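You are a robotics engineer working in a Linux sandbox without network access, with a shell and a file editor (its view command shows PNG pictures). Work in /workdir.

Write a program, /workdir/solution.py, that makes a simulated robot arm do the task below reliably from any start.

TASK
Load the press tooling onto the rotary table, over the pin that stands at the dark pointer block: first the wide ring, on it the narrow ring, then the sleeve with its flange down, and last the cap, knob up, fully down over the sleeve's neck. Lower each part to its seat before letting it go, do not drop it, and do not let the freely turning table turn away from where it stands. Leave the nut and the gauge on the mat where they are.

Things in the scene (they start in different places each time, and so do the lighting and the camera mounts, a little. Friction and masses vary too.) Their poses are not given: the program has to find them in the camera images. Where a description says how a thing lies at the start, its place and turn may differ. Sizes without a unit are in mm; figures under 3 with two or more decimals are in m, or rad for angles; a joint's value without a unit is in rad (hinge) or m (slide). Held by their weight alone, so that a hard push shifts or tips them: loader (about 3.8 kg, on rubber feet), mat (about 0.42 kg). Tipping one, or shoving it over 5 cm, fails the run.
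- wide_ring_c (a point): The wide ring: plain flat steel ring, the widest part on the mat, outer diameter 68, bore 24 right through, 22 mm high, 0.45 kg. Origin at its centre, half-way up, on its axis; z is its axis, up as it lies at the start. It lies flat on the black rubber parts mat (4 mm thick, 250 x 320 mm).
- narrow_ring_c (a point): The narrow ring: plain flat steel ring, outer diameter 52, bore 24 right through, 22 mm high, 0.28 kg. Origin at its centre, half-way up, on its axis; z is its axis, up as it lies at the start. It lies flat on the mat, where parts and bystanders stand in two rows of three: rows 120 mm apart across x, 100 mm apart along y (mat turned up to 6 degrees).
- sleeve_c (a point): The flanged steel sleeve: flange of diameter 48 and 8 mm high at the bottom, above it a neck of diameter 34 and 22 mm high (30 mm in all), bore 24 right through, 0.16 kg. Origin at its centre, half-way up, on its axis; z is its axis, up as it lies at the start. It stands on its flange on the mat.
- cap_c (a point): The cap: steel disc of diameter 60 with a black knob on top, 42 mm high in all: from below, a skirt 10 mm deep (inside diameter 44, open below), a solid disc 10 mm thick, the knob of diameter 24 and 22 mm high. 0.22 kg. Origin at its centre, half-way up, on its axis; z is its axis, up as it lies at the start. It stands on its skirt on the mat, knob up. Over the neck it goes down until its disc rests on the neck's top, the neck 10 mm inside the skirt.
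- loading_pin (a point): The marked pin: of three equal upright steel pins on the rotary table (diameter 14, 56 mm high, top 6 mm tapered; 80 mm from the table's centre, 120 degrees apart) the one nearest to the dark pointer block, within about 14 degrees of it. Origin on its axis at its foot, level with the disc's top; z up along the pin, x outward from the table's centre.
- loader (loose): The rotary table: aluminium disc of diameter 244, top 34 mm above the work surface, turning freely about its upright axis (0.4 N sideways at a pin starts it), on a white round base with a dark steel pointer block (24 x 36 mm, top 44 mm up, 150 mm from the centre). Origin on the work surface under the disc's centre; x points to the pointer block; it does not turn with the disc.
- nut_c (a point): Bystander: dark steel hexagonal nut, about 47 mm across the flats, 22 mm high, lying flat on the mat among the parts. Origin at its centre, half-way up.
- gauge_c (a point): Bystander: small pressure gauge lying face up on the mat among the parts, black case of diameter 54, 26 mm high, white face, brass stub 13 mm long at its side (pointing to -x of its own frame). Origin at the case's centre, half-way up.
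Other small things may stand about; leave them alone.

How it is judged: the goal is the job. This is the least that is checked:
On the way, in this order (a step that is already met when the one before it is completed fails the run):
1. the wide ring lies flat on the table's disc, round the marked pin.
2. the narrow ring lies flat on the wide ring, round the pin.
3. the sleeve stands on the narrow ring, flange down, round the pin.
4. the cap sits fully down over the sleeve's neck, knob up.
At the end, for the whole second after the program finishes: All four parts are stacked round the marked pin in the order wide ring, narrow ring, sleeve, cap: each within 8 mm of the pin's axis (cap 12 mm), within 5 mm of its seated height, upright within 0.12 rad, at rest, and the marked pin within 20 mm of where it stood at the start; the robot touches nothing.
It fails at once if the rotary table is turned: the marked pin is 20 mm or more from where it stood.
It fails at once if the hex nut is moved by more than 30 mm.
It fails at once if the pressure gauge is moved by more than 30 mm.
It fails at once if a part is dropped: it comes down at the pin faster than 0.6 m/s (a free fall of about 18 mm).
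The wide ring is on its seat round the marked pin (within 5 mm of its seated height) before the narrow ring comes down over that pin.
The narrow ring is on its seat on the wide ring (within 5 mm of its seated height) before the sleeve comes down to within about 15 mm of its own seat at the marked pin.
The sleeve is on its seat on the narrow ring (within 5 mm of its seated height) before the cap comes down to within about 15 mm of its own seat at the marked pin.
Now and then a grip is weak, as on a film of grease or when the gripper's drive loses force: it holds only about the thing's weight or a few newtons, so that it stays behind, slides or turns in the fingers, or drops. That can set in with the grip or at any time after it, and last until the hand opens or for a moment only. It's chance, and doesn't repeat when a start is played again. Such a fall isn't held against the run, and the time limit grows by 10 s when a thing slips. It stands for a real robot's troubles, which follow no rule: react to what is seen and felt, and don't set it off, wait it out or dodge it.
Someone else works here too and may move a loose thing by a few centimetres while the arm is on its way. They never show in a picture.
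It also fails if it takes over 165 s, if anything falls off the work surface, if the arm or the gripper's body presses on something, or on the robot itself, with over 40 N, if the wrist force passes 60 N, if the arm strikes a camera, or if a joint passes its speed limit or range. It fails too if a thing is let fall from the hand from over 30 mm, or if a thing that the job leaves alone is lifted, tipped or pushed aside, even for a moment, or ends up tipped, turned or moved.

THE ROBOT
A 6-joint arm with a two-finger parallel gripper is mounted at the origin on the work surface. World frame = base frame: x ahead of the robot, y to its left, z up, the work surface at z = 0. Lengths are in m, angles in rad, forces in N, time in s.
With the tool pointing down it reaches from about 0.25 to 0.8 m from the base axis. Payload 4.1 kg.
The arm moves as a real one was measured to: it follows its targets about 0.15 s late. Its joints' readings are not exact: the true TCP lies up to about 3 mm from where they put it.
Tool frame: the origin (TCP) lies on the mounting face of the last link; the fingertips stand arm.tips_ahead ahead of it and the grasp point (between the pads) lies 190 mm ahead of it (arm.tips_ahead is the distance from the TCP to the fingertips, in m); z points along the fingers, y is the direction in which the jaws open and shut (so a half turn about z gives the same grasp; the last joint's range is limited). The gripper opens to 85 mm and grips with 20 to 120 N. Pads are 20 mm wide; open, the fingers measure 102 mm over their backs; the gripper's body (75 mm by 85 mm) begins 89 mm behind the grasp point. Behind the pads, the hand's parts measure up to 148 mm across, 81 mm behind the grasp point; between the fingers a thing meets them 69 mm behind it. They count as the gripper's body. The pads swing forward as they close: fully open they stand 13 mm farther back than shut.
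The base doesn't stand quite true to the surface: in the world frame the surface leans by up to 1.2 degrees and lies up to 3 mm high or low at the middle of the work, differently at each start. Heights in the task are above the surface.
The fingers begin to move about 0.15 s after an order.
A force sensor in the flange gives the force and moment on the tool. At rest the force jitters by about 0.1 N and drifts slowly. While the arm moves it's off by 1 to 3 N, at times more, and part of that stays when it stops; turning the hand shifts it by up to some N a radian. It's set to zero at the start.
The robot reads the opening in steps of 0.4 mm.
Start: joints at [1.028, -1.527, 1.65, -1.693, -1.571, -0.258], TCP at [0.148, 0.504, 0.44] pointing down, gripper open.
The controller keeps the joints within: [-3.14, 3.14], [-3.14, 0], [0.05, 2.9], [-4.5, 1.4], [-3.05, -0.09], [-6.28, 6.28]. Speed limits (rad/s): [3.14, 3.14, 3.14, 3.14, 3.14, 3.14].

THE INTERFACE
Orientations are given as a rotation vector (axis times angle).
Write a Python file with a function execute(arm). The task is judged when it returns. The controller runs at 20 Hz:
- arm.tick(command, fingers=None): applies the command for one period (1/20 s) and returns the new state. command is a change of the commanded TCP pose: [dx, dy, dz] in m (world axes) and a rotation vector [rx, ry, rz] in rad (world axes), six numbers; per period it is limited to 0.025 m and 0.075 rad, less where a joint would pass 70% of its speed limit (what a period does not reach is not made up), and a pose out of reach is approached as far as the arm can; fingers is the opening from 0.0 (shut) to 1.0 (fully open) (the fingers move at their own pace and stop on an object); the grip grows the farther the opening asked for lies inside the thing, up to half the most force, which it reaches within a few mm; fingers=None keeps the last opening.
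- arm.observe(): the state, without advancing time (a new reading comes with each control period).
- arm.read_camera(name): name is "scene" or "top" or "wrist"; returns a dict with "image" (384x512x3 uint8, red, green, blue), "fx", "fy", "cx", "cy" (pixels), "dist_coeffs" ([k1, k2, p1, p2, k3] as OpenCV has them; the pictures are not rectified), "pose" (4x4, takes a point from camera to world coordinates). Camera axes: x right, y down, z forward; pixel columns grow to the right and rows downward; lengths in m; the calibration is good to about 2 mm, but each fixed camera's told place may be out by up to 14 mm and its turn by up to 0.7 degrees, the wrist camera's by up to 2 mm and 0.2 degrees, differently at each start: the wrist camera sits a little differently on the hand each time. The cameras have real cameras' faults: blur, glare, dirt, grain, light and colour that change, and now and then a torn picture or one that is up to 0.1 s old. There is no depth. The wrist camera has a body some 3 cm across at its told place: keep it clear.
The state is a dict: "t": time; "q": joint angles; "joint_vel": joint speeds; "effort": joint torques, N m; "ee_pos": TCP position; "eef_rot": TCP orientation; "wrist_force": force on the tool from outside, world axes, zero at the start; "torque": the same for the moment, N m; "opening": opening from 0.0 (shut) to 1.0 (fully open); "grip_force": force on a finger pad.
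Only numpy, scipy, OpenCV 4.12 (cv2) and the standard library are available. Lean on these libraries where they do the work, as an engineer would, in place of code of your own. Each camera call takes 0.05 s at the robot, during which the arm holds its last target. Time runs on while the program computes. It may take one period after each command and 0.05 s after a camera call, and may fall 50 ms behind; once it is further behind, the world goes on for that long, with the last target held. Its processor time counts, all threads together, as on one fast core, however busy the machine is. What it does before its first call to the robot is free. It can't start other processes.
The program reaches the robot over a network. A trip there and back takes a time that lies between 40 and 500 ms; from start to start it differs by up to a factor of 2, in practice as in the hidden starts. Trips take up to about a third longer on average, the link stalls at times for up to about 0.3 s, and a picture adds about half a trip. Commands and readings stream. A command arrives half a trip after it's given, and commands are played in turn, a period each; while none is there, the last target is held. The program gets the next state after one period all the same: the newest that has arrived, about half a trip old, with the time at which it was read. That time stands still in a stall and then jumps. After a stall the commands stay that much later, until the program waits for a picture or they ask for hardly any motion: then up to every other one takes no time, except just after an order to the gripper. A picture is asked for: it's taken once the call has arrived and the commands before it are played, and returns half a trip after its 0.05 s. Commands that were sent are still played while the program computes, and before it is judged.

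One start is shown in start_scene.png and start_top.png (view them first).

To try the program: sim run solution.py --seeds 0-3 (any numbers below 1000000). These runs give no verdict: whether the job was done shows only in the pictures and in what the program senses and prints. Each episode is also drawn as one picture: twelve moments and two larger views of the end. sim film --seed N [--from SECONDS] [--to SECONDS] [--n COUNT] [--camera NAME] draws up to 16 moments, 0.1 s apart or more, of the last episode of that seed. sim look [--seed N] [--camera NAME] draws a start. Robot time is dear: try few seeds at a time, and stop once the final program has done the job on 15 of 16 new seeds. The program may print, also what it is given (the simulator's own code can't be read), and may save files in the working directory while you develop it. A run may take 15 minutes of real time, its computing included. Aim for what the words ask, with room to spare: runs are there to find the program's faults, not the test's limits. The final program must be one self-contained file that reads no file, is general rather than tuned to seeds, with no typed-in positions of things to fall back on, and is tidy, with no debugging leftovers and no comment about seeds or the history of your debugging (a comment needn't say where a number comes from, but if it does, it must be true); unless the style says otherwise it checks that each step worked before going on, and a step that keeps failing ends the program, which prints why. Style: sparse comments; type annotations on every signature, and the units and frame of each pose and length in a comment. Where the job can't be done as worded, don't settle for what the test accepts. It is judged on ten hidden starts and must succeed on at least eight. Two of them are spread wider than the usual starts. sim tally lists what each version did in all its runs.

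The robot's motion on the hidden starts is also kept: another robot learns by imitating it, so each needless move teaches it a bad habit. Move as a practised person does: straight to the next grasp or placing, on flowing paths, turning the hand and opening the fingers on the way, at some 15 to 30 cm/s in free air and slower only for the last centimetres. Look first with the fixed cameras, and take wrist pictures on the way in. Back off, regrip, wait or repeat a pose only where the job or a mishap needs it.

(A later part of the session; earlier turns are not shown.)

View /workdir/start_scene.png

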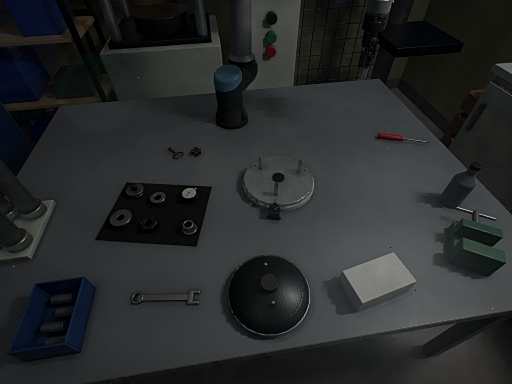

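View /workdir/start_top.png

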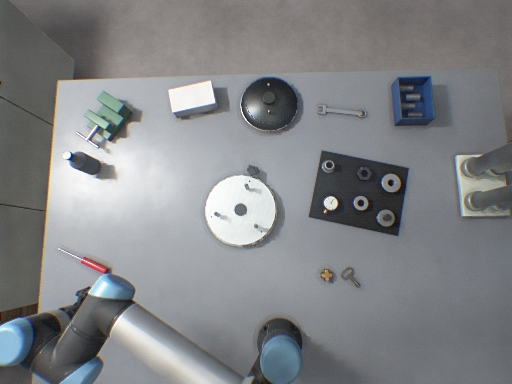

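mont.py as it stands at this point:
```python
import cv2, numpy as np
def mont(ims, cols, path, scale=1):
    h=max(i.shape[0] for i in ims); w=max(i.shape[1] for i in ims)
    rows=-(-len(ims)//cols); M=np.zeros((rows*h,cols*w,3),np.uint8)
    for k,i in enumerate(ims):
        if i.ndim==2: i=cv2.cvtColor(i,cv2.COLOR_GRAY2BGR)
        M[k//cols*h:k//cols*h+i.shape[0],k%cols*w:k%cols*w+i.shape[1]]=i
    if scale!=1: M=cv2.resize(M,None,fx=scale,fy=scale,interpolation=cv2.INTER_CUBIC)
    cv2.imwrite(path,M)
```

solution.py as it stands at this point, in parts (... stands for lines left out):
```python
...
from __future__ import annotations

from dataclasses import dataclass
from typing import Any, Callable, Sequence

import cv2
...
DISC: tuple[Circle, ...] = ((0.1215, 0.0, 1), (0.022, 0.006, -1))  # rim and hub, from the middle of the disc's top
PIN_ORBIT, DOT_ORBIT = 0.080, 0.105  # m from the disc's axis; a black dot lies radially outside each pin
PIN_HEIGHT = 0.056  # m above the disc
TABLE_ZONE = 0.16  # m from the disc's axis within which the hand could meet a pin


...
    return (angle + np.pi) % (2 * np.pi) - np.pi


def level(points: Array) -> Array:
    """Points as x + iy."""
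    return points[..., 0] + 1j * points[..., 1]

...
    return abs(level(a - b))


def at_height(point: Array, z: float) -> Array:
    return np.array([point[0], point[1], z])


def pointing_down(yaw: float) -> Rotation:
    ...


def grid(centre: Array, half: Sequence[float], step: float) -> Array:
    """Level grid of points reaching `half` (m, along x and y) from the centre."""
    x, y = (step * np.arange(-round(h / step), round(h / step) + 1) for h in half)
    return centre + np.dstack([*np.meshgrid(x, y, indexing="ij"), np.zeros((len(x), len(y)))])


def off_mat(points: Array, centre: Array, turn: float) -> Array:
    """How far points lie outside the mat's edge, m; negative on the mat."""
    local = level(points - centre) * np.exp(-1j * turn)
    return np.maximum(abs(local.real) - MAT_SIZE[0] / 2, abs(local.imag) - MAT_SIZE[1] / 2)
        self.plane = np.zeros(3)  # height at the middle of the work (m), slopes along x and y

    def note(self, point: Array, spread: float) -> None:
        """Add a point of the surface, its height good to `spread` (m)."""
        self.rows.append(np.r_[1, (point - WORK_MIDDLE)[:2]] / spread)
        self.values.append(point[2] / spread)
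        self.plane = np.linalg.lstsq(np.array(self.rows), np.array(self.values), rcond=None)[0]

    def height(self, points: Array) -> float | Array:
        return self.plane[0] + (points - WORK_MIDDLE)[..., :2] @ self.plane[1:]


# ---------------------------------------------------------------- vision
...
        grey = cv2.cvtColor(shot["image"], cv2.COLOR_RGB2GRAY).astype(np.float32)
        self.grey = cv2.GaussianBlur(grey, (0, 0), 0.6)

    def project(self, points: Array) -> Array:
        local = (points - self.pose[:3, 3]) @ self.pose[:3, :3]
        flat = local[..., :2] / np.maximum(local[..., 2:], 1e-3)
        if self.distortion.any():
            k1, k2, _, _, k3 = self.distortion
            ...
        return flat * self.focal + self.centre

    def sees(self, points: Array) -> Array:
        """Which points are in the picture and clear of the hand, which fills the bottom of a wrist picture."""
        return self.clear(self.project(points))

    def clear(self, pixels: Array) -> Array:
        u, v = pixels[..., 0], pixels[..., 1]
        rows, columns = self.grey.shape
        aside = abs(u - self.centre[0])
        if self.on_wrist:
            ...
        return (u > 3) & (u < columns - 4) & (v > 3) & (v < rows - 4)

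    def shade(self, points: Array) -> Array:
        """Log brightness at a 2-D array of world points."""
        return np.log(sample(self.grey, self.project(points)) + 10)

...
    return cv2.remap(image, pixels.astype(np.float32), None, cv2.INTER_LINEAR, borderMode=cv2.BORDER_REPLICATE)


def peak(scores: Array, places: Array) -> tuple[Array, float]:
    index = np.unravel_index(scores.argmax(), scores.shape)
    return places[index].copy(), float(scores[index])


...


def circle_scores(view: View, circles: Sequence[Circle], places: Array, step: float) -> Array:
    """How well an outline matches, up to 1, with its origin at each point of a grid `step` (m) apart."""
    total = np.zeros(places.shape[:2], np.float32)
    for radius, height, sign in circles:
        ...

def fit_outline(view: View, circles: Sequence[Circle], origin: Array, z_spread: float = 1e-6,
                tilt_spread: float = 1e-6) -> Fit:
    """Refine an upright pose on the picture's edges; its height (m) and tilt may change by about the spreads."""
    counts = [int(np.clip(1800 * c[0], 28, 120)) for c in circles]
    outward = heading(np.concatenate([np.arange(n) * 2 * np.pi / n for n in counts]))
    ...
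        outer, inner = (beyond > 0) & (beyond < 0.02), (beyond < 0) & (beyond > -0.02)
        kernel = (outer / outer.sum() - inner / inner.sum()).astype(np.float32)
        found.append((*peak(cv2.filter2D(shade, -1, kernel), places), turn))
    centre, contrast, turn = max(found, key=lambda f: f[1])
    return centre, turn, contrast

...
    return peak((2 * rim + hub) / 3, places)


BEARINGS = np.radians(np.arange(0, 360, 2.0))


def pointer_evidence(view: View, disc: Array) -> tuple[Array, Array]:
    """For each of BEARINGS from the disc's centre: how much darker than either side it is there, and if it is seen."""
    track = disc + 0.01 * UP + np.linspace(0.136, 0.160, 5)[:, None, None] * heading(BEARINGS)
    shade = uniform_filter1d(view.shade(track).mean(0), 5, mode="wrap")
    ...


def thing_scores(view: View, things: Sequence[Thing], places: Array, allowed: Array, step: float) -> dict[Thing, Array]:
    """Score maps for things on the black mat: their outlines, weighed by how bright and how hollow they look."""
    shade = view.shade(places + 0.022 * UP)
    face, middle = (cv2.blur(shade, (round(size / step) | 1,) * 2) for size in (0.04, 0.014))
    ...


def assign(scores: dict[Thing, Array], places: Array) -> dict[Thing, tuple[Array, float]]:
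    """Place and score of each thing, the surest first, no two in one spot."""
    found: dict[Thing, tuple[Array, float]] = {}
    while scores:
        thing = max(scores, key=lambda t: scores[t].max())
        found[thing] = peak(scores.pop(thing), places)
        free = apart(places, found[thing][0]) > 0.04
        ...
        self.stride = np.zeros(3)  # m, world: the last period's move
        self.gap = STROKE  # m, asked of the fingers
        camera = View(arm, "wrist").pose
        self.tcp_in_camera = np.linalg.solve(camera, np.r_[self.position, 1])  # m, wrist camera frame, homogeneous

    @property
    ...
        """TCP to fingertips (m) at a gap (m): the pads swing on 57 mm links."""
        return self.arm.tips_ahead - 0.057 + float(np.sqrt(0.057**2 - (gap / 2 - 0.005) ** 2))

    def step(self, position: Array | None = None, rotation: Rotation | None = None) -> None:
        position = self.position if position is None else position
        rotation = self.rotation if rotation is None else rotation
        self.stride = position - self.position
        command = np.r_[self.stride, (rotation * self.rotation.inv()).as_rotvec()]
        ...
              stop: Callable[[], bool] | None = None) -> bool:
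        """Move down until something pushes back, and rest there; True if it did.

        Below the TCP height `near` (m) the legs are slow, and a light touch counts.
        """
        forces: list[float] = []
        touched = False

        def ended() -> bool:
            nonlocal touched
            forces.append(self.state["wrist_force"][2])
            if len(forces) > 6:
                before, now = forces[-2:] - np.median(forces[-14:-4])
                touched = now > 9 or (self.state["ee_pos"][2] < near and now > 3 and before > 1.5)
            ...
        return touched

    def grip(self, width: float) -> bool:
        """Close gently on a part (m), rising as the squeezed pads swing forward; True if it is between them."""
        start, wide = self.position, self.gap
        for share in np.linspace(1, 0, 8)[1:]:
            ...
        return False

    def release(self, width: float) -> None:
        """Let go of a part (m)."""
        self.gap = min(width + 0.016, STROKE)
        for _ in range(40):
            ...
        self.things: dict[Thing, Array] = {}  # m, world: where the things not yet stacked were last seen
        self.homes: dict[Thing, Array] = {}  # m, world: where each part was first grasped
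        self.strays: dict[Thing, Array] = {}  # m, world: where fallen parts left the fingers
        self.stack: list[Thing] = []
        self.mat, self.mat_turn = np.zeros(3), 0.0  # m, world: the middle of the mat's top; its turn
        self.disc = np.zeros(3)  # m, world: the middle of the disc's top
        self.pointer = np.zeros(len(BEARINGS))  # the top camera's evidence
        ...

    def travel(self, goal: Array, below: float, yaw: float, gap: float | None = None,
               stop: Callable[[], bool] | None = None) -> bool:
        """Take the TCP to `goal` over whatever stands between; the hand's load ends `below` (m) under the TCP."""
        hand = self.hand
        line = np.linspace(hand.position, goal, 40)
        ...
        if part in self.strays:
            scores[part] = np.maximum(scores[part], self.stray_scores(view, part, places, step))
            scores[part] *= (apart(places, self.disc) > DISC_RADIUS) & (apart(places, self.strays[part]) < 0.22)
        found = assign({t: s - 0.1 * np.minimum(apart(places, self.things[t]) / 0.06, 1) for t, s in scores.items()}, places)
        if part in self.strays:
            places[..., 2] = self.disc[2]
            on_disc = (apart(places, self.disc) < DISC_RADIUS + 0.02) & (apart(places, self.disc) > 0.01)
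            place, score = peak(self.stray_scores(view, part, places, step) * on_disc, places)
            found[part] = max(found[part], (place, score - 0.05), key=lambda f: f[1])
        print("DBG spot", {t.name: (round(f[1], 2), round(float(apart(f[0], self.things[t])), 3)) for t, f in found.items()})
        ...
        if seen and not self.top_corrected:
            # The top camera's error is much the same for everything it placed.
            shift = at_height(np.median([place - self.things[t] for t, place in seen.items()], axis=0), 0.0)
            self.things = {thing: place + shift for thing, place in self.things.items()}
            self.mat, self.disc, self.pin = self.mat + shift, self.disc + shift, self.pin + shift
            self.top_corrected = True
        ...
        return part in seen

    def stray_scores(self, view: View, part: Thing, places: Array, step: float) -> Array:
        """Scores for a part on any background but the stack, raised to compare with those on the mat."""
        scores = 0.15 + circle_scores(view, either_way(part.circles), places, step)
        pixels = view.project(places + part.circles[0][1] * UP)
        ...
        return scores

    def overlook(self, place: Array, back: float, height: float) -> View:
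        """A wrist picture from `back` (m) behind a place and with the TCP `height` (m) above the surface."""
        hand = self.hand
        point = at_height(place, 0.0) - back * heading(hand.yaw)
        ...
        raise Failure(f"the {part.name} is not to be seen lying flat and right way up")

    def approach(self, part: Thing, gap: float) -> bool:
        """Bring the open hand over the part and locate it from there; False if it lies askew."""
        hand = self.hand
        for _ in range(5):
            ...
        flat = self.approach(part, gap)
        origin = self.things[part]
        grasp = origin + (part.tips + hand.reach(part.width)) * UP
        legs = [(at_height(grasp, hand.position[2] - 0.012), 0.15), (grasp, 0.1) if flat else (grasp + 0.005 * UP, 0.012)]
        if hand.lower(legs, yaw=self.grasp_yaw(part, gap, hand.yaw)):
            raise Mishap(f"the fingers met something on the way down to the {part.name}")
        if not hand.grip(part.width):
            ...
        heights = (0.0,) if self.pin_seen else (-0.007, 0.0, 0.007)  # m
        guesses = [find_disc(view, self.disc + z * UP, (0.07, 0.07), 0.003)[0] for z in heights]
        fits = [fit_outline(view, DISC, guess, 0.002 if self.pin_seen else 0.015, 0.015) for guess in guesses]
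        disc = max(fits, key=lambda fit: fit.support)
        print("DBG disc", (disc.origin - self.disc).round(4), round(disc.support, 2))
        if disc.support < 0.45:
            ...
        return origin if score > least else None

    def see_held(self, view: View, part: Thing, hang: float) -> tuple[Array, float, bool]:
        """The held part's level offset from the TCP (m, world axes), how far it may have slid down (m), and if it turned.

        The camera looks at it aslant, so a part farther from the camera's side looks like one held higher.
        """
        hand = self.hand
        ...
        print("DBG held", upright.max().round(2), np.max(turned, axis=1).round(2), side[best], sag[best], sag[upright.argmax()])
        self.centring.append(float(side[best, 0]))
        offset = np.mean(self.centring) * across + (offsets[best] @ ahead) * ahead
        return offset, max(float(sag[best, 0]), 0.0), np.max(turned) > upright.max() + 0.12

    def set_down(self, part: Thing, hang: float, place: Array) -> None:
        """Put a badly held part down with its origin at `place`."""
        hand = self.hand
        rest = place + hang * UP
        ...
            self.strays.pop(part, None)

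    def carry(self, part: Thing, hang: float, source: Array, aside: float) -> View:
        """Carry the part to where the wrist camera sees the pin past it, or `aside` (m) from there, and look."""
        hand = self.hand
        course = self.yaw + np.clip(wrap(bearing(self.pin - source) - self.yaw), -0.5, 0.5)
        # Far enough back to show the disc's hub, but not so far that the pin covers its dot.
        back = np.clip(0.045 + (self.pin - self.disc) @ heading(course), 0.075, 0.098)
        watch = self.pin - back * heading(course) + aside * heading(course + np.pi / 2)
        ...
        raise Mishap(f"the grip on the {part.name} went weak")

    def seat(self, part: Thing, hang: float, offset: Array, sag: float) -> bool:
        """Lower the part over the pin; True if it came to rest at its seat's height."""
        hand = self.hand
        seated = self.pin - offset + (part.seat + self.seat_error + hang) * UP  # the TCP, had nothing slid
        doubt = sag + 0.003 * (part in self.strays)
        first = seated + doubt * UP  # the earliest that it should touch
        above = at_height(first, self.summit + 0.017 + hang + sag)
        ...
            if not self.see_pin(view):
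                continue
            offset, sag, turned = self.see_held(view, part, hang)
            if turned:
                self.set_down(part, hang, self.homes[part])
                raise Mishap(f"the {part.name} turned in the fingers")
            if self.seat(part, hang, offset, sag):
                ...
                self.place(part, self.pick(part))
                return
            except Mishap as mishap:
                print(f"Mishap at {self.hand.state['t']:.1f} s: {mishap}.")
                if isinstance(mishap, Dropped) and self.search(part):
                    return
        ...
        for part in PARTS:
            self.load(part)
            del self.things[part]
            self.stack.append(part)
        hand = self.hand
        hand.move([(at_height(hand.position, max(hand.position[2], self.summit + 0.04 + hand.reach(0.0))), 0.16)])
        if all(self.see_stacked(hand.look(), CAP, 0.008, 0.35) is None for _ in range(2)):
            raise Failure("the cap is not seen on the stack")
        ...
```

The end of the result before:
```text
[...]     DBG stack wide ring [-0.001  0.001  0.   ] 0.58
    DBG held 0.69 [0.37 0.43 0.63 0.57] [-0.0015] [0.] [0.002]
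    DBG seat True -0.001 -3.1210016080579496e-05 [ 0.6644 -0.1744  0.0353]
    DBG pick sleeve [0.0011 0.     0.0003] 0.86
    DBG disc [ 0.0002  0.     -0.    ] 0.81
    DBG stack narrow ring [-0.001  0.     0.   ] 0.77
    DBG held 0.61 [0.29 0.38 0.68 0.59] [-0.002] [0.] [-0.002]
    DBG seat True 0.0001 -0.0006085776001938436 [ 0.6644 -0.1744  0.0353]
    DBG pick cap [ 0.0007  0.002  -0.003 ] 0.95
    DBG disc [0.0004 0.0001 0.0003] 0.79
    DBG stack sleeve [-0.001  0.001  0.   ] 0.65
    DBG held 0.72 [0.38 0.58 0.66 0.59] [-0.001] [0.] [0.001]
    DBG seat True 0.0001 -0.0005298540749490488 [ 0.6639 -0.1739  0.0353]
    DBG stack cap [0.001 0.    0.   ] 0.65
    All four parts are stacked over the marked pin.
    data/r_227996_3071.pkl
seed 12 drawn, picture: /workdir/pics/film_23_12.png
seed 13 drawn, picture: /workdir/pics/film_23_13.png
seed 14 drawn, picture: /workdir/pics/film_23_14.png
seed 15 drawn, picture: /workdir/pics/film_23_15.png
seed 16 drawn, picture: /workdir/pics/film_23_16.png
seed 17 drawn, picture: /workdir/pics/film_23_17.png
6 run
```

```bash
cd /workdir; cat > t13.py <<'E'
import pickle,glob,numpy as np,cv2
from mont import *
np.set_printoptions(precision=1,suppress=True,linewidth=170)
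R=[];n=0
for f in sorted(glob.glob('data/r_*')):
    sh,log=pickle.load(open(f,'rb'))
    for k,(c,r,s,p) in enumerate(sh):
        g=cv2.blur(r['image'].astype(np.float32).mean(2),(5,1)); n+=1
        d=np.array([abs(np.roll(g[1:],x,1)-g[:-1])[:,25:-25].mean(1) for x in range(-20,21)])
        d0=d[20]; j=d0[2:-2]/(np.maximum(d0[:-4],d0[4:])+.3); R.append((j.max(),f,k,c,j.argmax()+2,d[:,j.argmax()+2].argmin()-20,r['image']))
    F=np.array([s['wrist_force'] for p,_,s in log]); from scipy.ndimage import median_filter as mf
    D=np.linalg.norm(F-mf(F,(41,1)),axis=1); k=D.argmax(); t=np.array([s['t'] for *_,s in log])
    if f>'data/r_2279': print(f,'peak %.0f t=%.1f z=%.3f gap %.0f'%(D[k],t[k],log[k][0][2],log[k][1]*85),'max dt near',np.diff(t[k-12:k+1]).max().round(2))
R.sort(key=lambda r:-r[0]); print(n)
for r in R[:10]: print(r[:6])
mont([r[6][...,::-1] for r in R[:6]],3,'pics/m0.png')
E
python t13.py
```

View /workdir/pics/m0.png

View /workdir/pics/film_23_13.png

```text
data/r_227916_688.pkl peak 20 t=5.4 z=0.212 gap 65 max dt near 0.07
data/r_227922_682.pkl peak 17 t=30.5 z=0.300 gap 50 max dt near 0.12
data/r_227925_684.pkl peak 32 t=23.3 z=0.267 gap 68 max dt near 0.18
data/r_227931_686.pkl peak 16 t=29.2 z=0.266 gap 68 max dt near 0.06
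data/r_227993_2865.pkl peak 24 t=12.9 z=0.244 gap 84 max dt near 0.06
data/r_227996_3071.pkl peak 16 t=41.9 z=0.333 gap 40 max dt near 0.07
240
(np.float32(10.443705), 'data/r_227081_19106.pkl', 0, 'top', np.int64(73), np.int64(0))
(np.float32(10.302612), 'data/r_226114_7986.pkl', 0, 'top', np.int64(73), np.int64(20))
(np.float32(7.921448), 'data/r_227099_19104.pkl', 9, 'wrist', np.int64(158), np.int64(-1))
(np.float32(4.890269), 'data/r_227916_688.pkl', 1, 'top', np.int64(71), np.int64(0))
(np.float32(4.2227173), 'data/r_227922_682.pkl', 1, 'top', np.int64(72), np.int64(0))
(np.float32(3.5903692), 'data/r_227099_19104.pkl', 3, 'wrist', np.int64(151), np.int64(1))
(np.float32(3.2899354), 'data/r_227119_19105.pkl', 0, 'top', np.int64(77), np.int64(20))
(np.float32(3.1066751), 'data/r_227618_28771.pkl', 1, 'top', np.int64(218), np.int64(0))
(np.float32(2.746863), 'data/r_227618_28771.pkl', 5, 'wrist', np.int64(116), np.int64(0))
(np.float32(2.4622753), 'data/r_227099_19104.pkl', 0, 'top', np.int64(218), np.int64(0))
```

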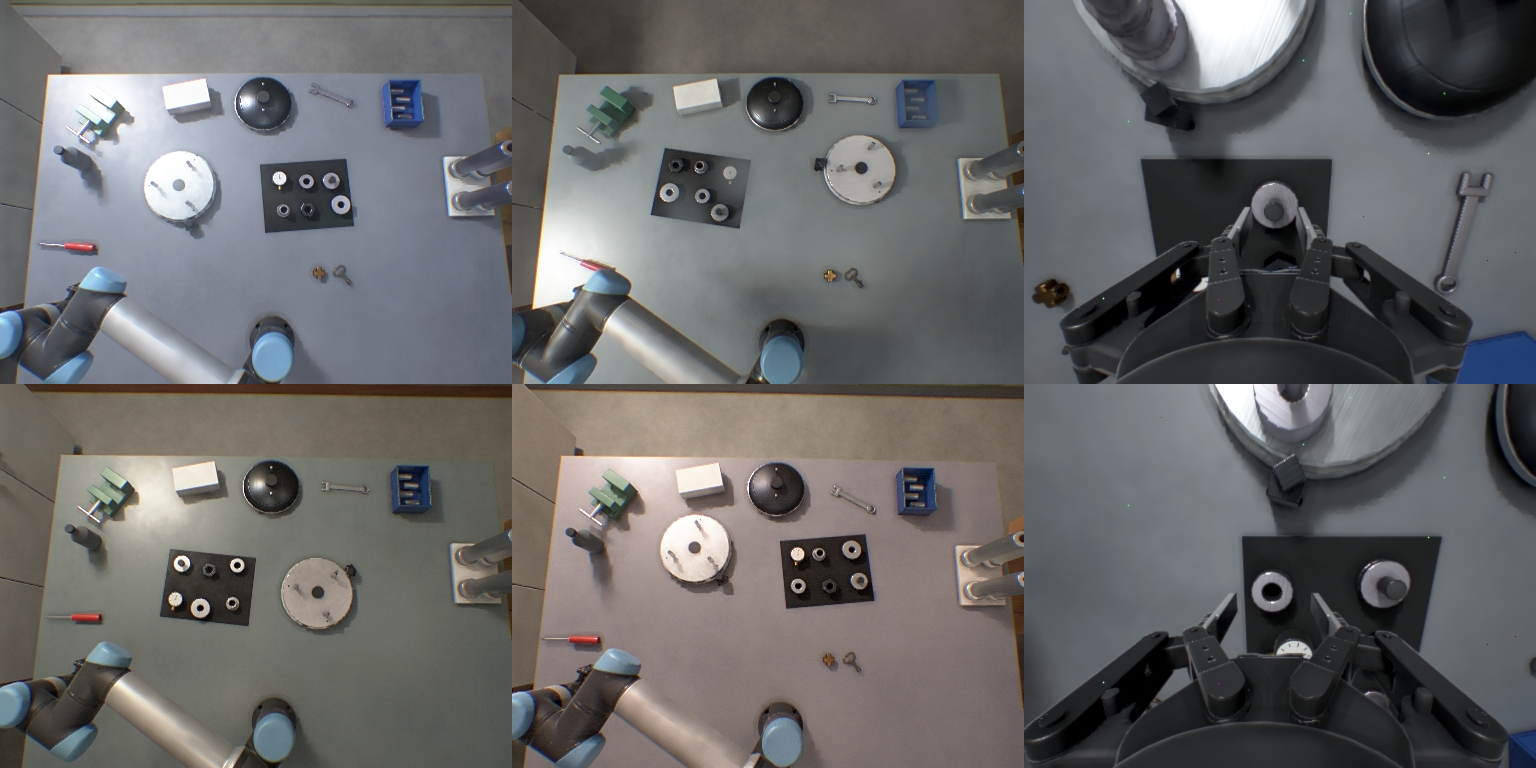

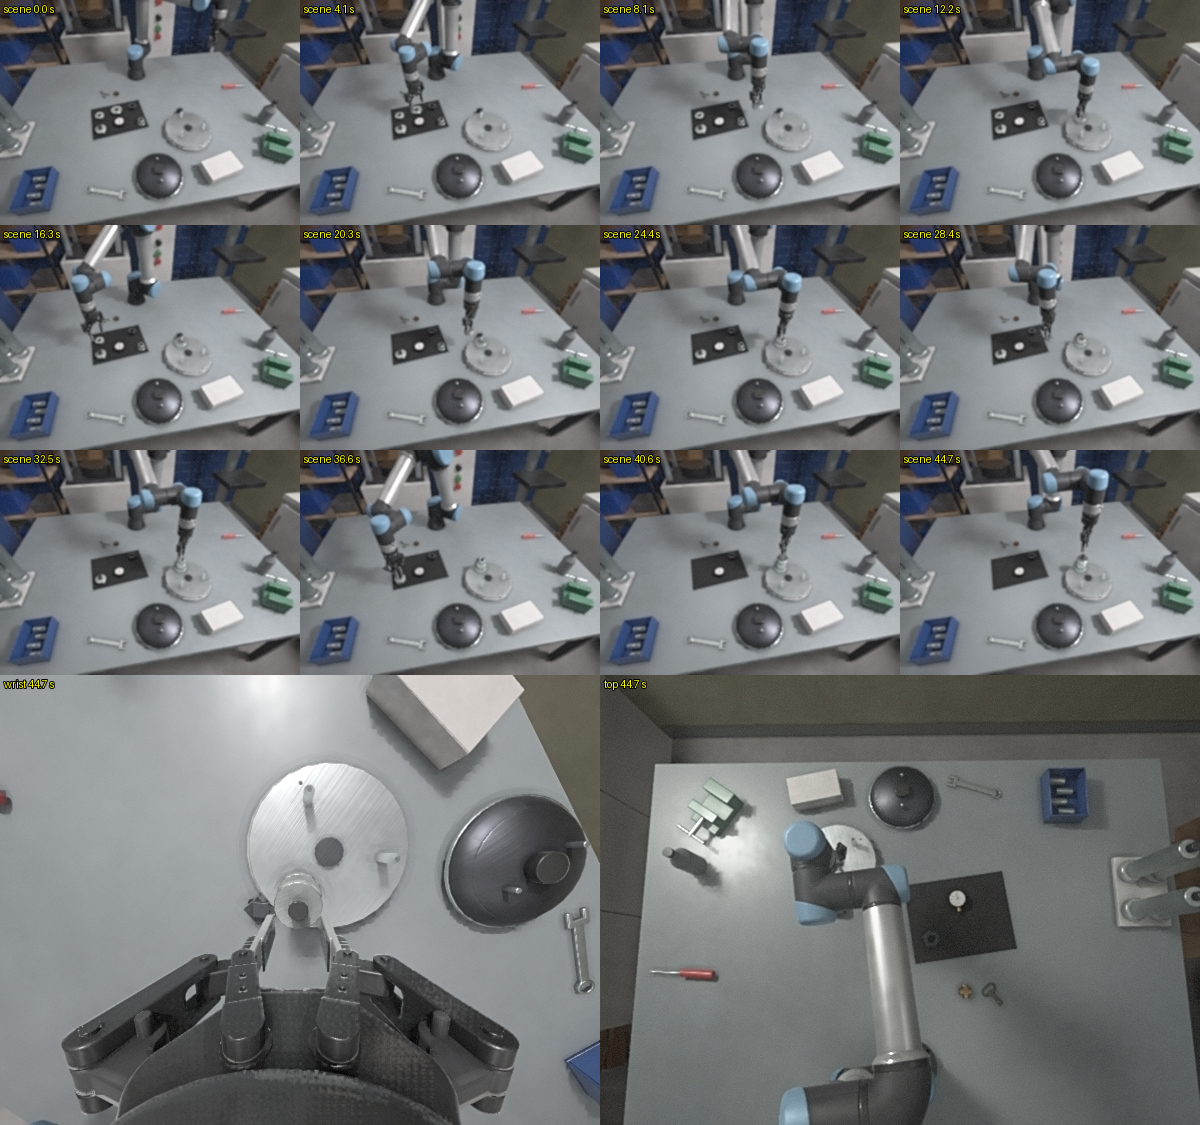

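```bash
cd /workdir; python - <<'E'
import re
s=open('solution.py').read()
def rep(a,b,n=1):
    global s
    assert s.count(a)>=1,a
    s=s.replace(a,b)
s=''.join(l for l in s.splitlines(True) if 'DBG' not in l)
rep('from typing import','from operator import attrgetter, itemgetter\nfrom typing import')
rep('key=lambda f: f[1]','key=itemgetter(1)'); rep('key=lambda fit: fit.support','key=attrgetter("support")')
rep('thing = max(scores, key=lambda t: scores[t].max())','thing, _ = max(((t, score.max()) for t, score in scores.items()), key=itemgetter(1))')
rep('''        forces: list[float] = []
        touched = False
''','''        forces: list[float] = []
        times: list[float] = []
        touched = False
''')
rep('''            forces.append(self.state["wrist_force"][2])
''','''            while self.position[2] < near and times[-2:] == [self.state["t"]] * 2:  # the link has stalled
                self.step()
            times.append(self.state["t"])
            forces.append(self.state["wrist_force"][2])
''')
rep('upright.max() + 0.12','upright.max() + 0.18')
rep('''            if turned:
''','''            if turned and part not in self.straightened:
                self.straightened.add(part)
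''')
rep('''        self.stack: list[Thing] = []
''','''        self.straightened: set[Thing] = set()
        self.stack: list[Thing] = []
''')
rep('''            self.things = {thing: place + shift for''','''            if len(seen) < 3 and np.linalg.norm(shift) > 0.027:
                return False  # more likely a thing was moved, and may now stand close to a hidden neighbour
            self.things = {thing: place + shift for''')
rep('''            self.stack.append(part)
''','''            self.stack.append(part)
            print(f"{self.hand.state['t']:5.1f} s: the {part.name} is seated.")
''')
rep('''print(f"Mishap at {self.hand.state['t']:.1f} s: {mishap}.")''','''print(f"{self.hand.state['t']:5.1f} s: {mishap}.")''')
# units and frames
rep('''def level(points: Array) -> Array:
    """Points as x + iy."""''','''def level(points: Array) -> Array:
    """Points or pixels as x + iy."""''')
rep('''def at_height(point: Array, z: float) -> Array:
''','''def at_height(point: Array, z: float) -> Array:
    """The point (m, world) with its height replaced."""
''')
rep('''"""Level grid of points reaching `half` (m, along x and y) from the centre."""''','''"""Level grid of points (m, world), `step` (m) apart and reaching `half` (m, along x and y) from the centre."""''')
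rep('''"""How far points lie outside the mat's edge, m; negative on the mat."""''','''"""How far (m) points lie outside the edge of a mat at `centre` (m, world); negative on it."""''')
rep('''"""Add a point of the surface, its''','''"""Add a point of the surface (m, world), its''')
rep('''    def height(self, points: Array) -> float | Array:
''','''    def height(self, points: Array) -> float | Array:
        """The surface's z (m, world) under each point."""
''')
rep('''    def project(self, points: Array) -> Array:
''','''    def project(self, points: Array) -> Array:
        """Pixels of points (m, world)."""
''')
rep('''        """Which points are in the picture and clear of the hand, which fills the bottom of a wrist picture."""
''','''        """Which points (m, world) are in plain view."""
''')
rep('''    def clear(self, pixels: Array) -> Array:
''','''    def clear(self, pixels: Array) -> Array:
        """Which pixels are in the picture and clear of the hand, which fills the bottom of a wrist picture."""
''')
rep('2-D array of world points.','2-D array of points (m, world).')
rep('''def peak(scores: Array, places: Array) -> tuple[Array, float]:
''','''def peak(scores: Array, places: Array) -> tuple[Array, float]:
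    """The best of the places (m, world), and its score."""
''')
rep('at each point of a grid `step` (m) apart."""','at each place (m, world) of a grid `step` (m) wide."""')
rep('''"""Refine an upright pose on the picture's edges; its height (m) and tilt may change by about the spreads."""''','''"""Refine an upright outline's origin (m, world) on the picture's edges, loosely holding its z (m) and tilt."""''')
rep('''"""For each of BEARINGS from the disc's centre: how much darker than either side it is there, and if it is seen."""''','''"""For each of BEARINGS from `disc` (m, world): how much darker it is there than either side, and if it is seen."""''')
rep('''"""Score maps for things on the black mat: their outlines, weighed by how bright and how hollow they look."""''','''"""Scores at places (m, world) on the black mat: each thing's outline, weighed by how bright and hollow it looks."""''')
rep('"""Place and score of each thing,','"""Place (m, world) and score of each thing,')
rep('''rotation: Rotation | None = None) -> None:
        position =''','''rotation: Rotation | None = None) -> None:
        """Command a TCP pose (m, world) for one period; by default, hold."""
        position =''')
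rep('Below the TCP height `near` (m)','Below the TCP height `near` (m, world)')
rep('Close gently on a part (m),','Close gently on a part of `width` (m),'); rep('Let go of a part (m).','Let go of a part of `width` (m).')
rep('''Take the TCP to `goal` over whatever stands between; the hand's load ends `below` (m) under the TCP.''','''Take the TCP to `goal` (m, world) over what stands between; the hand or its load ends `below` (m) under it.''')
rep('''"""Scores for a part on any background but the stack, raised to compare with those on the mat."""''','''"""Scores at places (m, world) on any background but the stack, raised to compare with those on the mat."""''')
rep('''from `back` (m) behind a place and with the TCP''','''from `back` (m) behind a place (m, world), the TCP''')
rep('''"""Bring the open hand over the part and locate it from there; False if it lies askew."""''','''"""Bring the hand over the part, fingers `gap` (m) apart, and locate it from there; False if it lies askew."""''')
rep('''"""Put a badly held part down with its origin at `place`."""''','''"""Put a badly held part, its underside `hang` (m) below the TCP, down at `place` (m, world)."""''')
rep('''"""Carry the part to where the wrist camera sees the pin past it, or `aside` (m) from there, and look."""''','''"""Carry the part to where the wrist camera sees the pin past it, or `aside` (m) from there, and look.

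        Its underside is `hang` (m) below the TCP, which took it up at `source` (m, world).
        """''')
rep('''"""Lower the part over the pin; True if it came to rest at its seat's height."""''','''"""Lower the part over the pin; True if it came to rest at its seat's height.

        Its underside is `hang` (m), and perhaps `sag` (m) more, below the TCP, and `offset` (m, world axes) beside it.
        """''')
rep('''"""The held part's level offset from the TCP (m, world axes), how far it may have slid down (m), and if it turned.

        The camera looks at it aslant, so a part farther from the camera's side looks like one held higher.''','''"""The part's level offset from the TCP (m, world axes), its slide below `hang` (m), and whether it turned.

        The camera sees it aslant: a part that seems to have risen in the fingers sits farther from the camera's side.''')
rep('''        self.tcp_in_camera = np.linalg.solve(camera, np.r_[self.position, 1])  # m, wrist camera frame, homogeneous''','''        self.tcp_in_camera = np.linalg.solve(camera, np.r_[self.position, 1])  # m, wrist camera frame''')
rep('''        found = assign({t: s - 0.1 * np.minimum(apart(places, self.things[t]) / 0.06, 1) for t, s in scores.items()}, places)
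''','''        for thing, last in self.things.items():
            scores[thing] = scores[thing] - 0.1 * np.minimum(apart(places, last) / 0.06, 1)
        found = assign(scores, places)
''')
rep('''        legs = [(at_height(grasp, hand.position[2] - 0.012), 0.15), (grasp, 0.1) if flat else (grasp + 0.005 * UP, 0.012)]
        if hand.lower(legs, yaw''','''        above = at_height(grasp, hand.position[2] - 0.012)
        down = (grasp, 0.1) if flat else (grasp + 0.005 * UP, 0.012)
        if hand.lower([(above, 0.15), down], yaw''')
rep('''

BEARINGS = np.radians(np.arange(0, 360, 2.0))

''','\n')
rep('''TABLE_ZONE = 0.16''','''BEARINGS = np.radians(np.arange(0, 360, 2.0))  # world, about the disc's axis
TABLE_ZONE = 0.16''')
open('solution.py','w').write(s)
E
awk 'length>120{print FILENAME":"FNR": "length}' solution.py; wc -l solution.py; sed -n '/^# -* the job/,$p' solution.py
```

```text
solution.py:462: 123
solution.py:563: 121
883 solution.py
# ---------------------------------------------------------------- the job

class Job:
    def __init__(self, arm: Any) -> None:
        self.arm, self.hand, self.surface = arm, Hand(arm), Surface()
        self.things: dict[Thing, Array] = {}  # m, world: where the things not yet stacked were last seen
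        self.homes: dict[Thing, Array] = {}  # m, world: where each part was first grasped
        self.strays: dict[Thing, Array] = {}  # m, world: where fallen parts left the fingers
        self.straightened: set[Thing] = set()
        self.stack: list[Thing] = []
        self.mat, self.mat_turn = np.zeros(3), 0.0  # m, world: the middle of the mat's top; its turn
        self.disc = np.zeros(3)  # m, world: the middle of the disc's top
        self.pointer = np.zeros(len(BEARINGS))  # the top camera's evidence
        self.pin = np.zeros(3)  # m, world: the marked pin's foot
        self.pin_seen = False
        self.top_corrected = False
        self.centring: list[float] = []  # m along the jaws: where the wrist camera saw the held parts
        self.seat_error = 0.0  # m that the seats are felt higher than they look
        self.yaw = 0.0  # the hand's bearing for loading

    @property
    def angle(self) -> float:
        """The marked pin's bearing from the disc's centre."""
        return bearing(self.pin - self.disc)

    @property
    def summit(self) -> float:
        """Height (m, world) of the highest thing on the disc."""
        return self.disc[2] + max([PIN_HEIGHT] + [part.seat + part.height for part in self.stack])

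    def survey(self) -> None:
        for _ in range(4):
            view = View(self.arm, "top")
            self.disc, disc_score = find_disc(view, WORK_MIDDLE + DISC_TOP * UP, (0.33, 0.55), 0.004)
            self.mat, self.mat_turn, contrast = find_mat(view)
            places = grid(self.mat, (0.22, 0.22), 0.002)
            on_mat = off_mat(places, self.mat, self.mat_turn) < 0
            found = assign(thing_scores(view, (*PARTS, GAUGE, NUT), places, on_mat, 0.002), places)
            self.pointer = pointer_evidence(view, self.disc)[0]
            if disc_score > 0.55 and contrast > 0.2 and found[WIDE][1] > 0.55:
                self.things = {thing: place for thing, (place, _) in found.items()}
                self.aim(float(BEARINGS[self.pointer.argmax()]))
                return
        raise Failure("the top camera does not show the rotary table and the mat with the parts")

    def aim(self, angle: float) -> None:
        """Set the pin's bearing, and a yaw with the camera leading and the fingers clear of the pointer."""
        self.pin = self.disc + PIN_ORBIT * heading(angle)
        yaws = bearing(self.pin - self.mat) + np.radians(np.arange(-65, 66, 5))
        yaws = yaws[abs(np.cos(yaws - angle)) > np.cos(np.radians(45))]
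        self.yaw = float(yaws[abs(wrap(yaws - self.hand.yaw)).argmin()])

    def ground(self, points: Array) -> float | Array:
        """Height (m, world) at which a thing would lie at each point, on the mat or the bench."""
        return self.surface.height(points) + MAT_TOP * (off_mat(points, self.mat, self.mat_turn) < 0.015)

    def clearance(self, points: Array) -> Array:
        """Lowest height (m, world) at which the fingertips or a held part may pass each point."""
        return np.where(apart(points, self.disc) < TABLE_ZONE, self.summit + 0.022,
                        self.surface.height(points) + MAT_TOP + MAT_CLEARANCE)

    def travel(self, goal: Array, below: float, yaw: float, gap: float | None = None,
               stop: Callable[[], bool] | None = None) -> bool:
        """Take the TCP to `goal` (m, world) over what stands between; the hand or its load ends `below` (m) under it."""
        hand = self.hand
        line = np.linspace(hand.position, goal, 40)
        lowest = below + self.clearance(line)
        line[:, 2] = np.maximum(np.linspace(*np.maximum(line[[0, -1], 2], lowest[[0, -1]]), len(line)), lowest)
        over_table = apart(line, self.disc) < TABLE_ZONE
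        corners = [i + int(over_table[i + 1]) for i in np.flatnonzero(over_table[1:] != over_table[:-1])]
        lift = 0.08 if over_table[0] and hand.holding() else 0.18  # m/s; a slow leg has a tight corner
        legs = [(line[0], lift), *((line[i], TRAVEL) for i in (*corners, -1)), (goal, 0.18)]
        return hand.move(legs, yaw, gap, slice(1, -1), stop=stop)

    def grasp_yaw(self, part: Thing, gap: float, wish: float) -> float:
        """The yaw nearest to `wish` at which the fingers, `gap` (m) apart, clear the part's neighbours."""
        place = self.things[part]
        obstacles = [(p, t.radius) for t, p in self.things.items() if t is not part]
        obstacles += [(self.disc + PIN_ORBIT * heading(self.angle + k * 2 * np.pi / 3), 0.012) for k in range(3)]
        obstacles += [(self.disc + 0.15 * heading(BEARINGS[self.pointer.argmax()]), 0.03)]
        obstacles += [(self.pin, WIDE.radius + 0.005)] * bool(self.stack)
        obstacles += [(self.disc, 0.022 if apart(place, self.disc) < DISC_RADIUS else 0.13)]
        yaws = wish + np.radians(np.arange(-90, 91, 5))
        room = np.full(len(yaws), 0.012)
        for centre, radius in obstacles:
            local = level(centre - place) * np.exp(-1j * yaws)
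            beyond = np.maximum([abs(local.real) - 0.011, abs(abs(local.imag) - gap / 2 - 0.006) - 0.006], 0)
            room = np.minimum(room, np.hypot(*beyond) - radius)
        return float(yaws[(room - 0.003 * abs(yaws - wish)).argmax()])

    def spot(self, view: View, part: Thing, half: float) -> bool:
        """Update the things seen within `half` (m) of where the part is expected; True if it is among them."""
        step = 0.002
        places = grid(self.things[part], (half, half), step)
        places[..., 2] = self.ground(places)
        allowed = view.sees(places + 0.022 * UP)
        if not allowed.any():
            return False
        scores = thing_scores(view, list(self.things), places, allowed, step)
        if part in self.strays:
            scores[part] = np.maximum(scores[part], self.stray_scores(view, part, places, step))
            scores[part] *= (apart(places, self.disc) > DISC_RADIUS) & (apart(places, self.strays[part]) < 0.22)
        for thing, last in self.things.items():
            scores[thing] = scores[thing] - 0.1 * np.minimum(apart(places, last) / 0.06, 1)
        found = assign(scores, places)
        if part in self.strays:
            places[..., 2] = self.disc[2]
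            on_disc = (apart(places, self.disc) < DISC_RADIUS + 0.02) & (apart(places, self.disc) > 0.01)
            place, score = peak(self.stray_scores(view, part, places, step) * on_disc, places)
            found[part] = max(found[part], (place, score - 0.05), key=itemgetter(1))
        seen = {thing: place for thing, (place, score) in found.items() if score > SURE}
        if seen and not self.top_corrected:
            # The top camera's error is much the same for everything it placed.
            shift = at_height(np.median([place - self.things[t] for t, place in seen.items()], axis=0), 0.0)
            if len(seen) < 3 and np.linalg.norm(shift) > 0.027:
                return False  # more likely a thing was moved, and may now stand close to a hidden neighbour
            self.things = {thing: place + shift for thing, place in self.things.items()}
            self.mat, self.disc, self.pin = self.mat + shift, self.disc + shift, self.pin + shift
            self.top_corrected = True
        self.things.update(seen)
        return part in seen

    def stray_scores(self, view: View, part: Thing, places: Array, step: float) -> Array:
        """Scores at places (m, world) on any background but the stack, raised to compare with those on the mat."""
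        scores = 0.15 + circle_scores(view, either_way(part.circles), places, step)
        pixels = view.project(places + part.circles[0][1] * UP)
        for stacked in self.stack:
            top = self.pin + (stacked.seat + stacked.height) * UP
            middle, edge = view.project(np.array([top, top + [stacked.radius, 0, 0]]))
            scores *= np.linalg.norm(pixels - middle, axis=-1) > np.linalg.norm(edge - middle)
        return scores

    def overlook(self, place: Array, back: float, height: float) -> View:
        """A wrist picture from `back` (m) behind a place (m, world), the TCP `height` (m) above the surface."""
        hand = self.hand
        point = at_height(place, 0.0) - back * heading(hand.yaw)
        point *= np.clip(np.linalg.norm(point), 0.3, 0.74) / np.linalg.norm(point)
        self.travel(at_height(point, self.surface.height(point) + height), hand.reach(0.0), hand.yaw, STROKE)
        return hand.look()

    def search(self, part: Thing) -> bool:
        """Look for a part from higher up; True if it has fallen onto its seat."""
        last = self.things[part]
        if self.pin_seen and apart(last, self.pin) < 0.03:
            # Seen from straight above, the rims of the parts below would pass for its own.
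            if self.see_stacked(self.overlook(self.pin, 0.19, 0.38), part, 0.006, 0.42) is not None:
                return True
        for back, height in ((0.07, 0.36), (0.2, 0.44), (-0.06, 0.44)):
            view = self.overlook(last, back, height)
            if not self.pin_seen and apart(last, self.disc) < 0.2:
                self.see_pin(view)
            if self.spot(view, part, 0.25):
                return False
        raise Failure(f"the {part.name} is not to be seen lying flat and right way up")

    def approach(self, part: Thing, gap: float) -> bool:
        """Bring the hand over the part, fingers `gap` (m) apart, and locate it from there; False if it lies askew."""
        hand = self.hand
        for _ in range(5):
            place = self.things[part]
            hover = at_height(place, max(place[2] + MAT_CLEARANCE, self.clearance(place)) + hand.reach(gap))
            self.travel(hover, hand.reach(gap), self.grasp_yaw(part, gap, self.yaw), gap)
            view = hand.look()
            if not self.spot(view, part, 0.13):
                view = hand.look()
                if not self.spot(view, part, 0.24):
                    self.search(part)
                    continue
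            stray = part in self.strays
            circles = either_way(part.circles) if stray else part.circles
            fit = fit_outline(view, circles, self.things[part], 1e-6 if stray else 0.015)
            shift = apart(self.things[part], place)
            if stray and shift < 0.012 and fit.support < 0.5:
                return False
            if shift > 0.05 or fit.support < (0.7 if shift > 0.012 else 0.5):
                continue
            if not stray:
                self.surface.note(fit.origin - MAT_TOP * UP, 0.001 if part in (WIDE, NARROW) else 0.0025)
                fit = fit_outline(view, circles, at_height(fit.origin, self.surface.height(fit.origin) + MAT_TOP))
                self.homes[part] = fit.origin
            self.things[part] = fit.origin
            return True
        raise Failure(f"the {part.name} cannot be located well enough to grasp it")

    def pick(self, part: Thing) -> float:
        """Grasp the part; returns how far its underside is below the TCP, m."""
        hand = self.hand
        gap = min(part.width + 0.022, STROKE)
        flat = self.approach(part, gap)
        origin = self.things[part]
        grasp = origin + (part.tips + hand.reach(part.width)) * UP
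        above = at_height(grasp, hand.position[2] - 0.012)
        down = (grasp, 0.1) if flat else (grasp + 0.005 * UP, 0.012)
        if hand.lower([(above, 0.15), down], yaw=self.grasp_yaw(part, gap, hand.yaw)):
            raise Mishap(f"the fingers met something on the way down to the {part.name}")
        if not hand.grip(part.width):
            hand.release(part.width)
            raise Mishap(f"no firm grip on the {part.name}")
        hang = hand.position[2] - origin[2]
        if not flat:
            self.set_down(part, hang, self.homes[part])
            raise Mishap(f"the {part.name} lay askew")
        return hang

    def lose(self, part: Thing) -> Mishap:
        """Note where the part left the fingers."""
        here = self.hand.state["ee_pos"]
        self.hand.brake()
        if apart(here, self.things[part]) < 0.015:
            return Mishap(f"the {part.name} stayed behind")
        self.things[part] = self.strays[part] = at_height(here, self.ground(here))
        return Dropped(f"the {part.name} slipped out of the fingers")

    def see_pin(self, view: View) -> bool:
        """Update the table and its marked pin from a wrist picture; True if they are sure and near the hand."""
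        heights = (0.0,) if self.pin_seen else (-0.007, 0.0, 0.007)  # m
        guesses = [find_disc(view, self.disc + z * UP, (0.07, 0.07), 0.003)[0] for z in heights]
        fits = [fit_outline(view, DISC, guess, 0.002 if self.pin_seen else 0.015, 0.015) for guess in guesses]
        disc = max(fits, key=attrgetter("support"))
        if disc.support < 0.45:
            return False
        expected, shift = self.pin, at_height(disc.origin - self.disc, 0.0)
        moved = np.linalg.norm(shift) > 0.007
        if moved:
            self.disc, self.pin = self.disc + shift, self.pin + shift
        if self.stack:
            top = self.see_stacked(view, self.stack[-1], 0.03 if moved else 0.02, 0.35)
            if top is None:
                return False
            trust = 1.0 if moved or apart(top, self.pin) > 0.006 else 0.5 * (self.stack[-1] is SLEEVE)
            self.pin = self.pin + trust * at_height(top - self.pin, 0.0)
        else:
            self.disc = disc.origin
            evidence, seen = pointer_evidence(view, self.disc)
            self.pointer = np.where(seen, (self.pointer + evidence) / 2, self.pointer)
            pointer = float(BEARINGS[self.pointer.argmax()])
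            if abs(wrap(pointer - self.angle)) > 0.55:
                self.aim(pointer)
                return False
            pin, contrast = find_pin(view, disc, pointer)
            if contrast < 0.18:
                return False
            self.pin, self.pin_seen = pin, True
            self.surface.note(self.disc - DISC_TOP * UP, 0.002)
        return apart(self.pin, expected) < 0.06

    def see_stacked(self, view: View, part: Thing, within: float, least: float) -> Array | None:
        """The part's origin (m, world) if it is seen on its seat, `within` (m) of the pin, scoring at `least`."""
        seat, circles = self.pin + part.seat * UP, either_way(part.circles)
        places = grid(seat, [within + part.radius + 0.004] * 2, 0.001)
        scores = circle_scores(view, circles, places, 0.001)
        origin, score = peak(scores * (apart(places, seat) < within), places)
        return origin if score > least else None

    def see_held(self, view: View, part: Thing, hang: float) -> tuple[Array, float, bool]:
        """The part's level offset from the TCP (m, world axes), its slide below `hang` (m), and whether it turned.

        The camera sees it aslant: a part that seems to have risen in the fingers sits farther from the camera's side.
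        """
        hand = self.hand
        ahead, across = heading(hand.yaw), heading(hand.yaw + np.pi / 2)
        side, sag = (a.reshape(-1, 1) for a in np.meshgrid(np.arange(-8, 9) * 0.0005, np.arange(-9, 19) * 0.001))
        offsets = side * across + 0.39 * np.minimum(sag, 0) * ahead - np.maximum(sag, 0) * UP
        origins = hand.tcp_in(view) - hang * UP + offsets
        upright, *turned = (held_scores(view, part, origins, hand.yaw, np.radians(t)) for t in (0, -30, -15, 15, 30))
        best = np.argmax(upright - 0.04 * (abs(sag[:, 0]) > 0.0005))
        self.centring.append(float(side[best, 0]))
        offset = np.mean(self.centring) * across + (offsets[best] @ ahead) * ahead
        return offset, max(float(sag[best, 0]), 0.0), np.max(turned) > upright.max() + 0.18

    def set_down(self, part: Thing, hang: float, place: Array) -> None:
        """Put a badly held part, its underside `hang` (m) below the TCP, down at `place` (m, world)."""
        hand = self.hand
        rest = place + hang * UP
        if apart(hand.position, rest) > 0.005:
            if not self.travel(rest + MAT_CLEARANCE * UP, hang, hand.yaw, stop=hand.empty):
                raise self.lose(part)
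        slow = at_height(rest, min(hand.position[2], rest[2] + 0.02))
        hand.lower([(slow, 0.08), (rest - 0.002 * UP, 0.008)], slow[2] + 0.003, stop=hand.empty)
        hand.release(part.width)
        self.things[part] = place
        if apart(place, self.homes[part]) < 0.005:
            self.strays.pop(part, None)

    def carry(self, part: Thing, hang: float, source: Array, aside: float) -> View:
        """Carry the part to where the wrist camera sees the pin past it, or `aside` (m) from there, and look.

        Its underside is `hang` (m) below the TCP, which took it up at `source` (m, world).
        """
        hand = self.hand
        course = self.yaw + np.clip(wrap(bearing(self.pin - source) - self.yaw), -0.5, 0.5)
        # Far enough back to show the disc's hub, but not so far that the pin covers its dot.
        back = np.clip(0.045 + (self.pin - self.disc) @ heading(course), 0.075, 0.098)
        watch = self.pin - back * heading(course) + aside * heading(course + np.pi / 2)
        firmest = 0.0

        def slipping() -> bool:
            nonlocal firmest
            firmest = max(firmest, hand.state["grip_force"])
            lifting_off = hand.position[2] - hang - self.things[part][2] < 0.025
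            return hand.empty() or (lifting_off and hand.state["grip_force"] < 0.6 * firmest)

        if self.travel(at_height(watch, self.summit + 0.028 + hang), hang, self.yaw, stop=slipping):
            view = hand.look()
            if not hand.empty():
                return view
        if hand.empty():
            raise self.lose(part)
        self.set_down(part, hang, self.things[part])
        raise Mishap(f"the grip on the {part.name} went weak")

    def seat(self, part: Thing, hang: float, offset: Array, sag: float) -> bool:
        """Lower the part over the pin; True if it came to rest at its seat's height.

        Its underside is `hang` (m), and perhaps `sag` (m) more, below the TCP, and `offset` (m, world axes) beside it.
        """
        hand = self.hand
        seated = self.pin - offset + (part.seat + self.seat_error + hang) * UP  # the TCP, had nothing slid
        doubt = sag + 0.003 * (part in self.strays)
        first = seated + doubt * UP  # the earliest that it should touch
        above = at_height(first, self.summit + 0.017 + hang + sag)
        legs = [(above, 0.2), (first + 0.014 * UP, 0.07), (first + 0.0035 * UP, 0.03), (seated - 0.011 * UP, 0.006)]
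        touched = hand.lower(legs, first[2] + 0.007, 0.5, stop=hand.empty)
        if not hand.holding():
            dropped = self.lose(part)
            hand.release(part.width)
            raise dropped
        # A part that has slid touches early, but one caught on the pin or the neck touches earlier still.
        caught = self.summit - self.disc[2] - part.seat
        if not touched or hand.position[2] - first[2] > min(0.02, caught - 0.004):
            return False
        if not doubt:
            self.seat_error += 0.6 * np.clip(hand.position[2] - seated[2], -0.005, 0.003)
        return True

    def place(self, part: Thing, hang: float) -> None:
        """Carry the part, its underside `hang` (m) below the TCP, to its seat and let it go."""
        source = self.hand.position
        for aside in (0.0, 0.015, -0.015, 0.03, -0.03):  # m
            view = self.carry(part, hang, source, aside)
            if not self.see_pin(view):
                continue
            offset, sag, turned = self.see_held(view, part, hang)
            if turned and part not in self.straightened:
                self.straightened.add(part)
                self.set_down(part, hang, self.homes[part])
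                raise Mishap(f"the {part.name} turned in the fingers")
            if self.seat(part, hang, offset, sag):
                self.hand.release(part.width)
                return
            print(f"The {part.name} did not meet its seat where expected; looking again.")
        self.set_down(part, hang, self.homes[part])
        raise Failure(f"the {part.name} cannot be seated: the pin or the stack is not seen, or something is in the way")

    def load(self, part: Thing) -> None:
        for _ in range(5):
            try:
                self.place(part, self.pick(part))
                return
            except Mishap as mishap:
                print(f"{self.hand.state['t']:5.1f} s: {mishap}.")
                if isinstance(mishap, Dropped) and self.search(part):
                    return
        raise Failure(f"loading the {part.name} keeps going wrong")

    def run(self) -> None:
        self.survey()
        for part in PARTS:
            self.load(part)
            del self.things[part]
            self.stack.append(part)
            print(f"{self.hand.state['t']:5.1f} s: the {part.name} is seated.")
        hand = self.hand
        hand.move([(at_height(hand.position, max(hand.position[2], self.summit + 0.04 + hand.reach(0.0))), 0.16)])
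        if all(self.see_stacked(hand.look(), CAP, 0.008, 0.35) is None for _ in range(2)):
            raise Failure("the cap is not seen on the stack")
        print("All four parts are stacked over the marked pin.")


def execute(arm: Any) -> None:
    try:
        Job(arm).run()
    except Failure as failure:
        print(f"Stopped: {failure}.")
```

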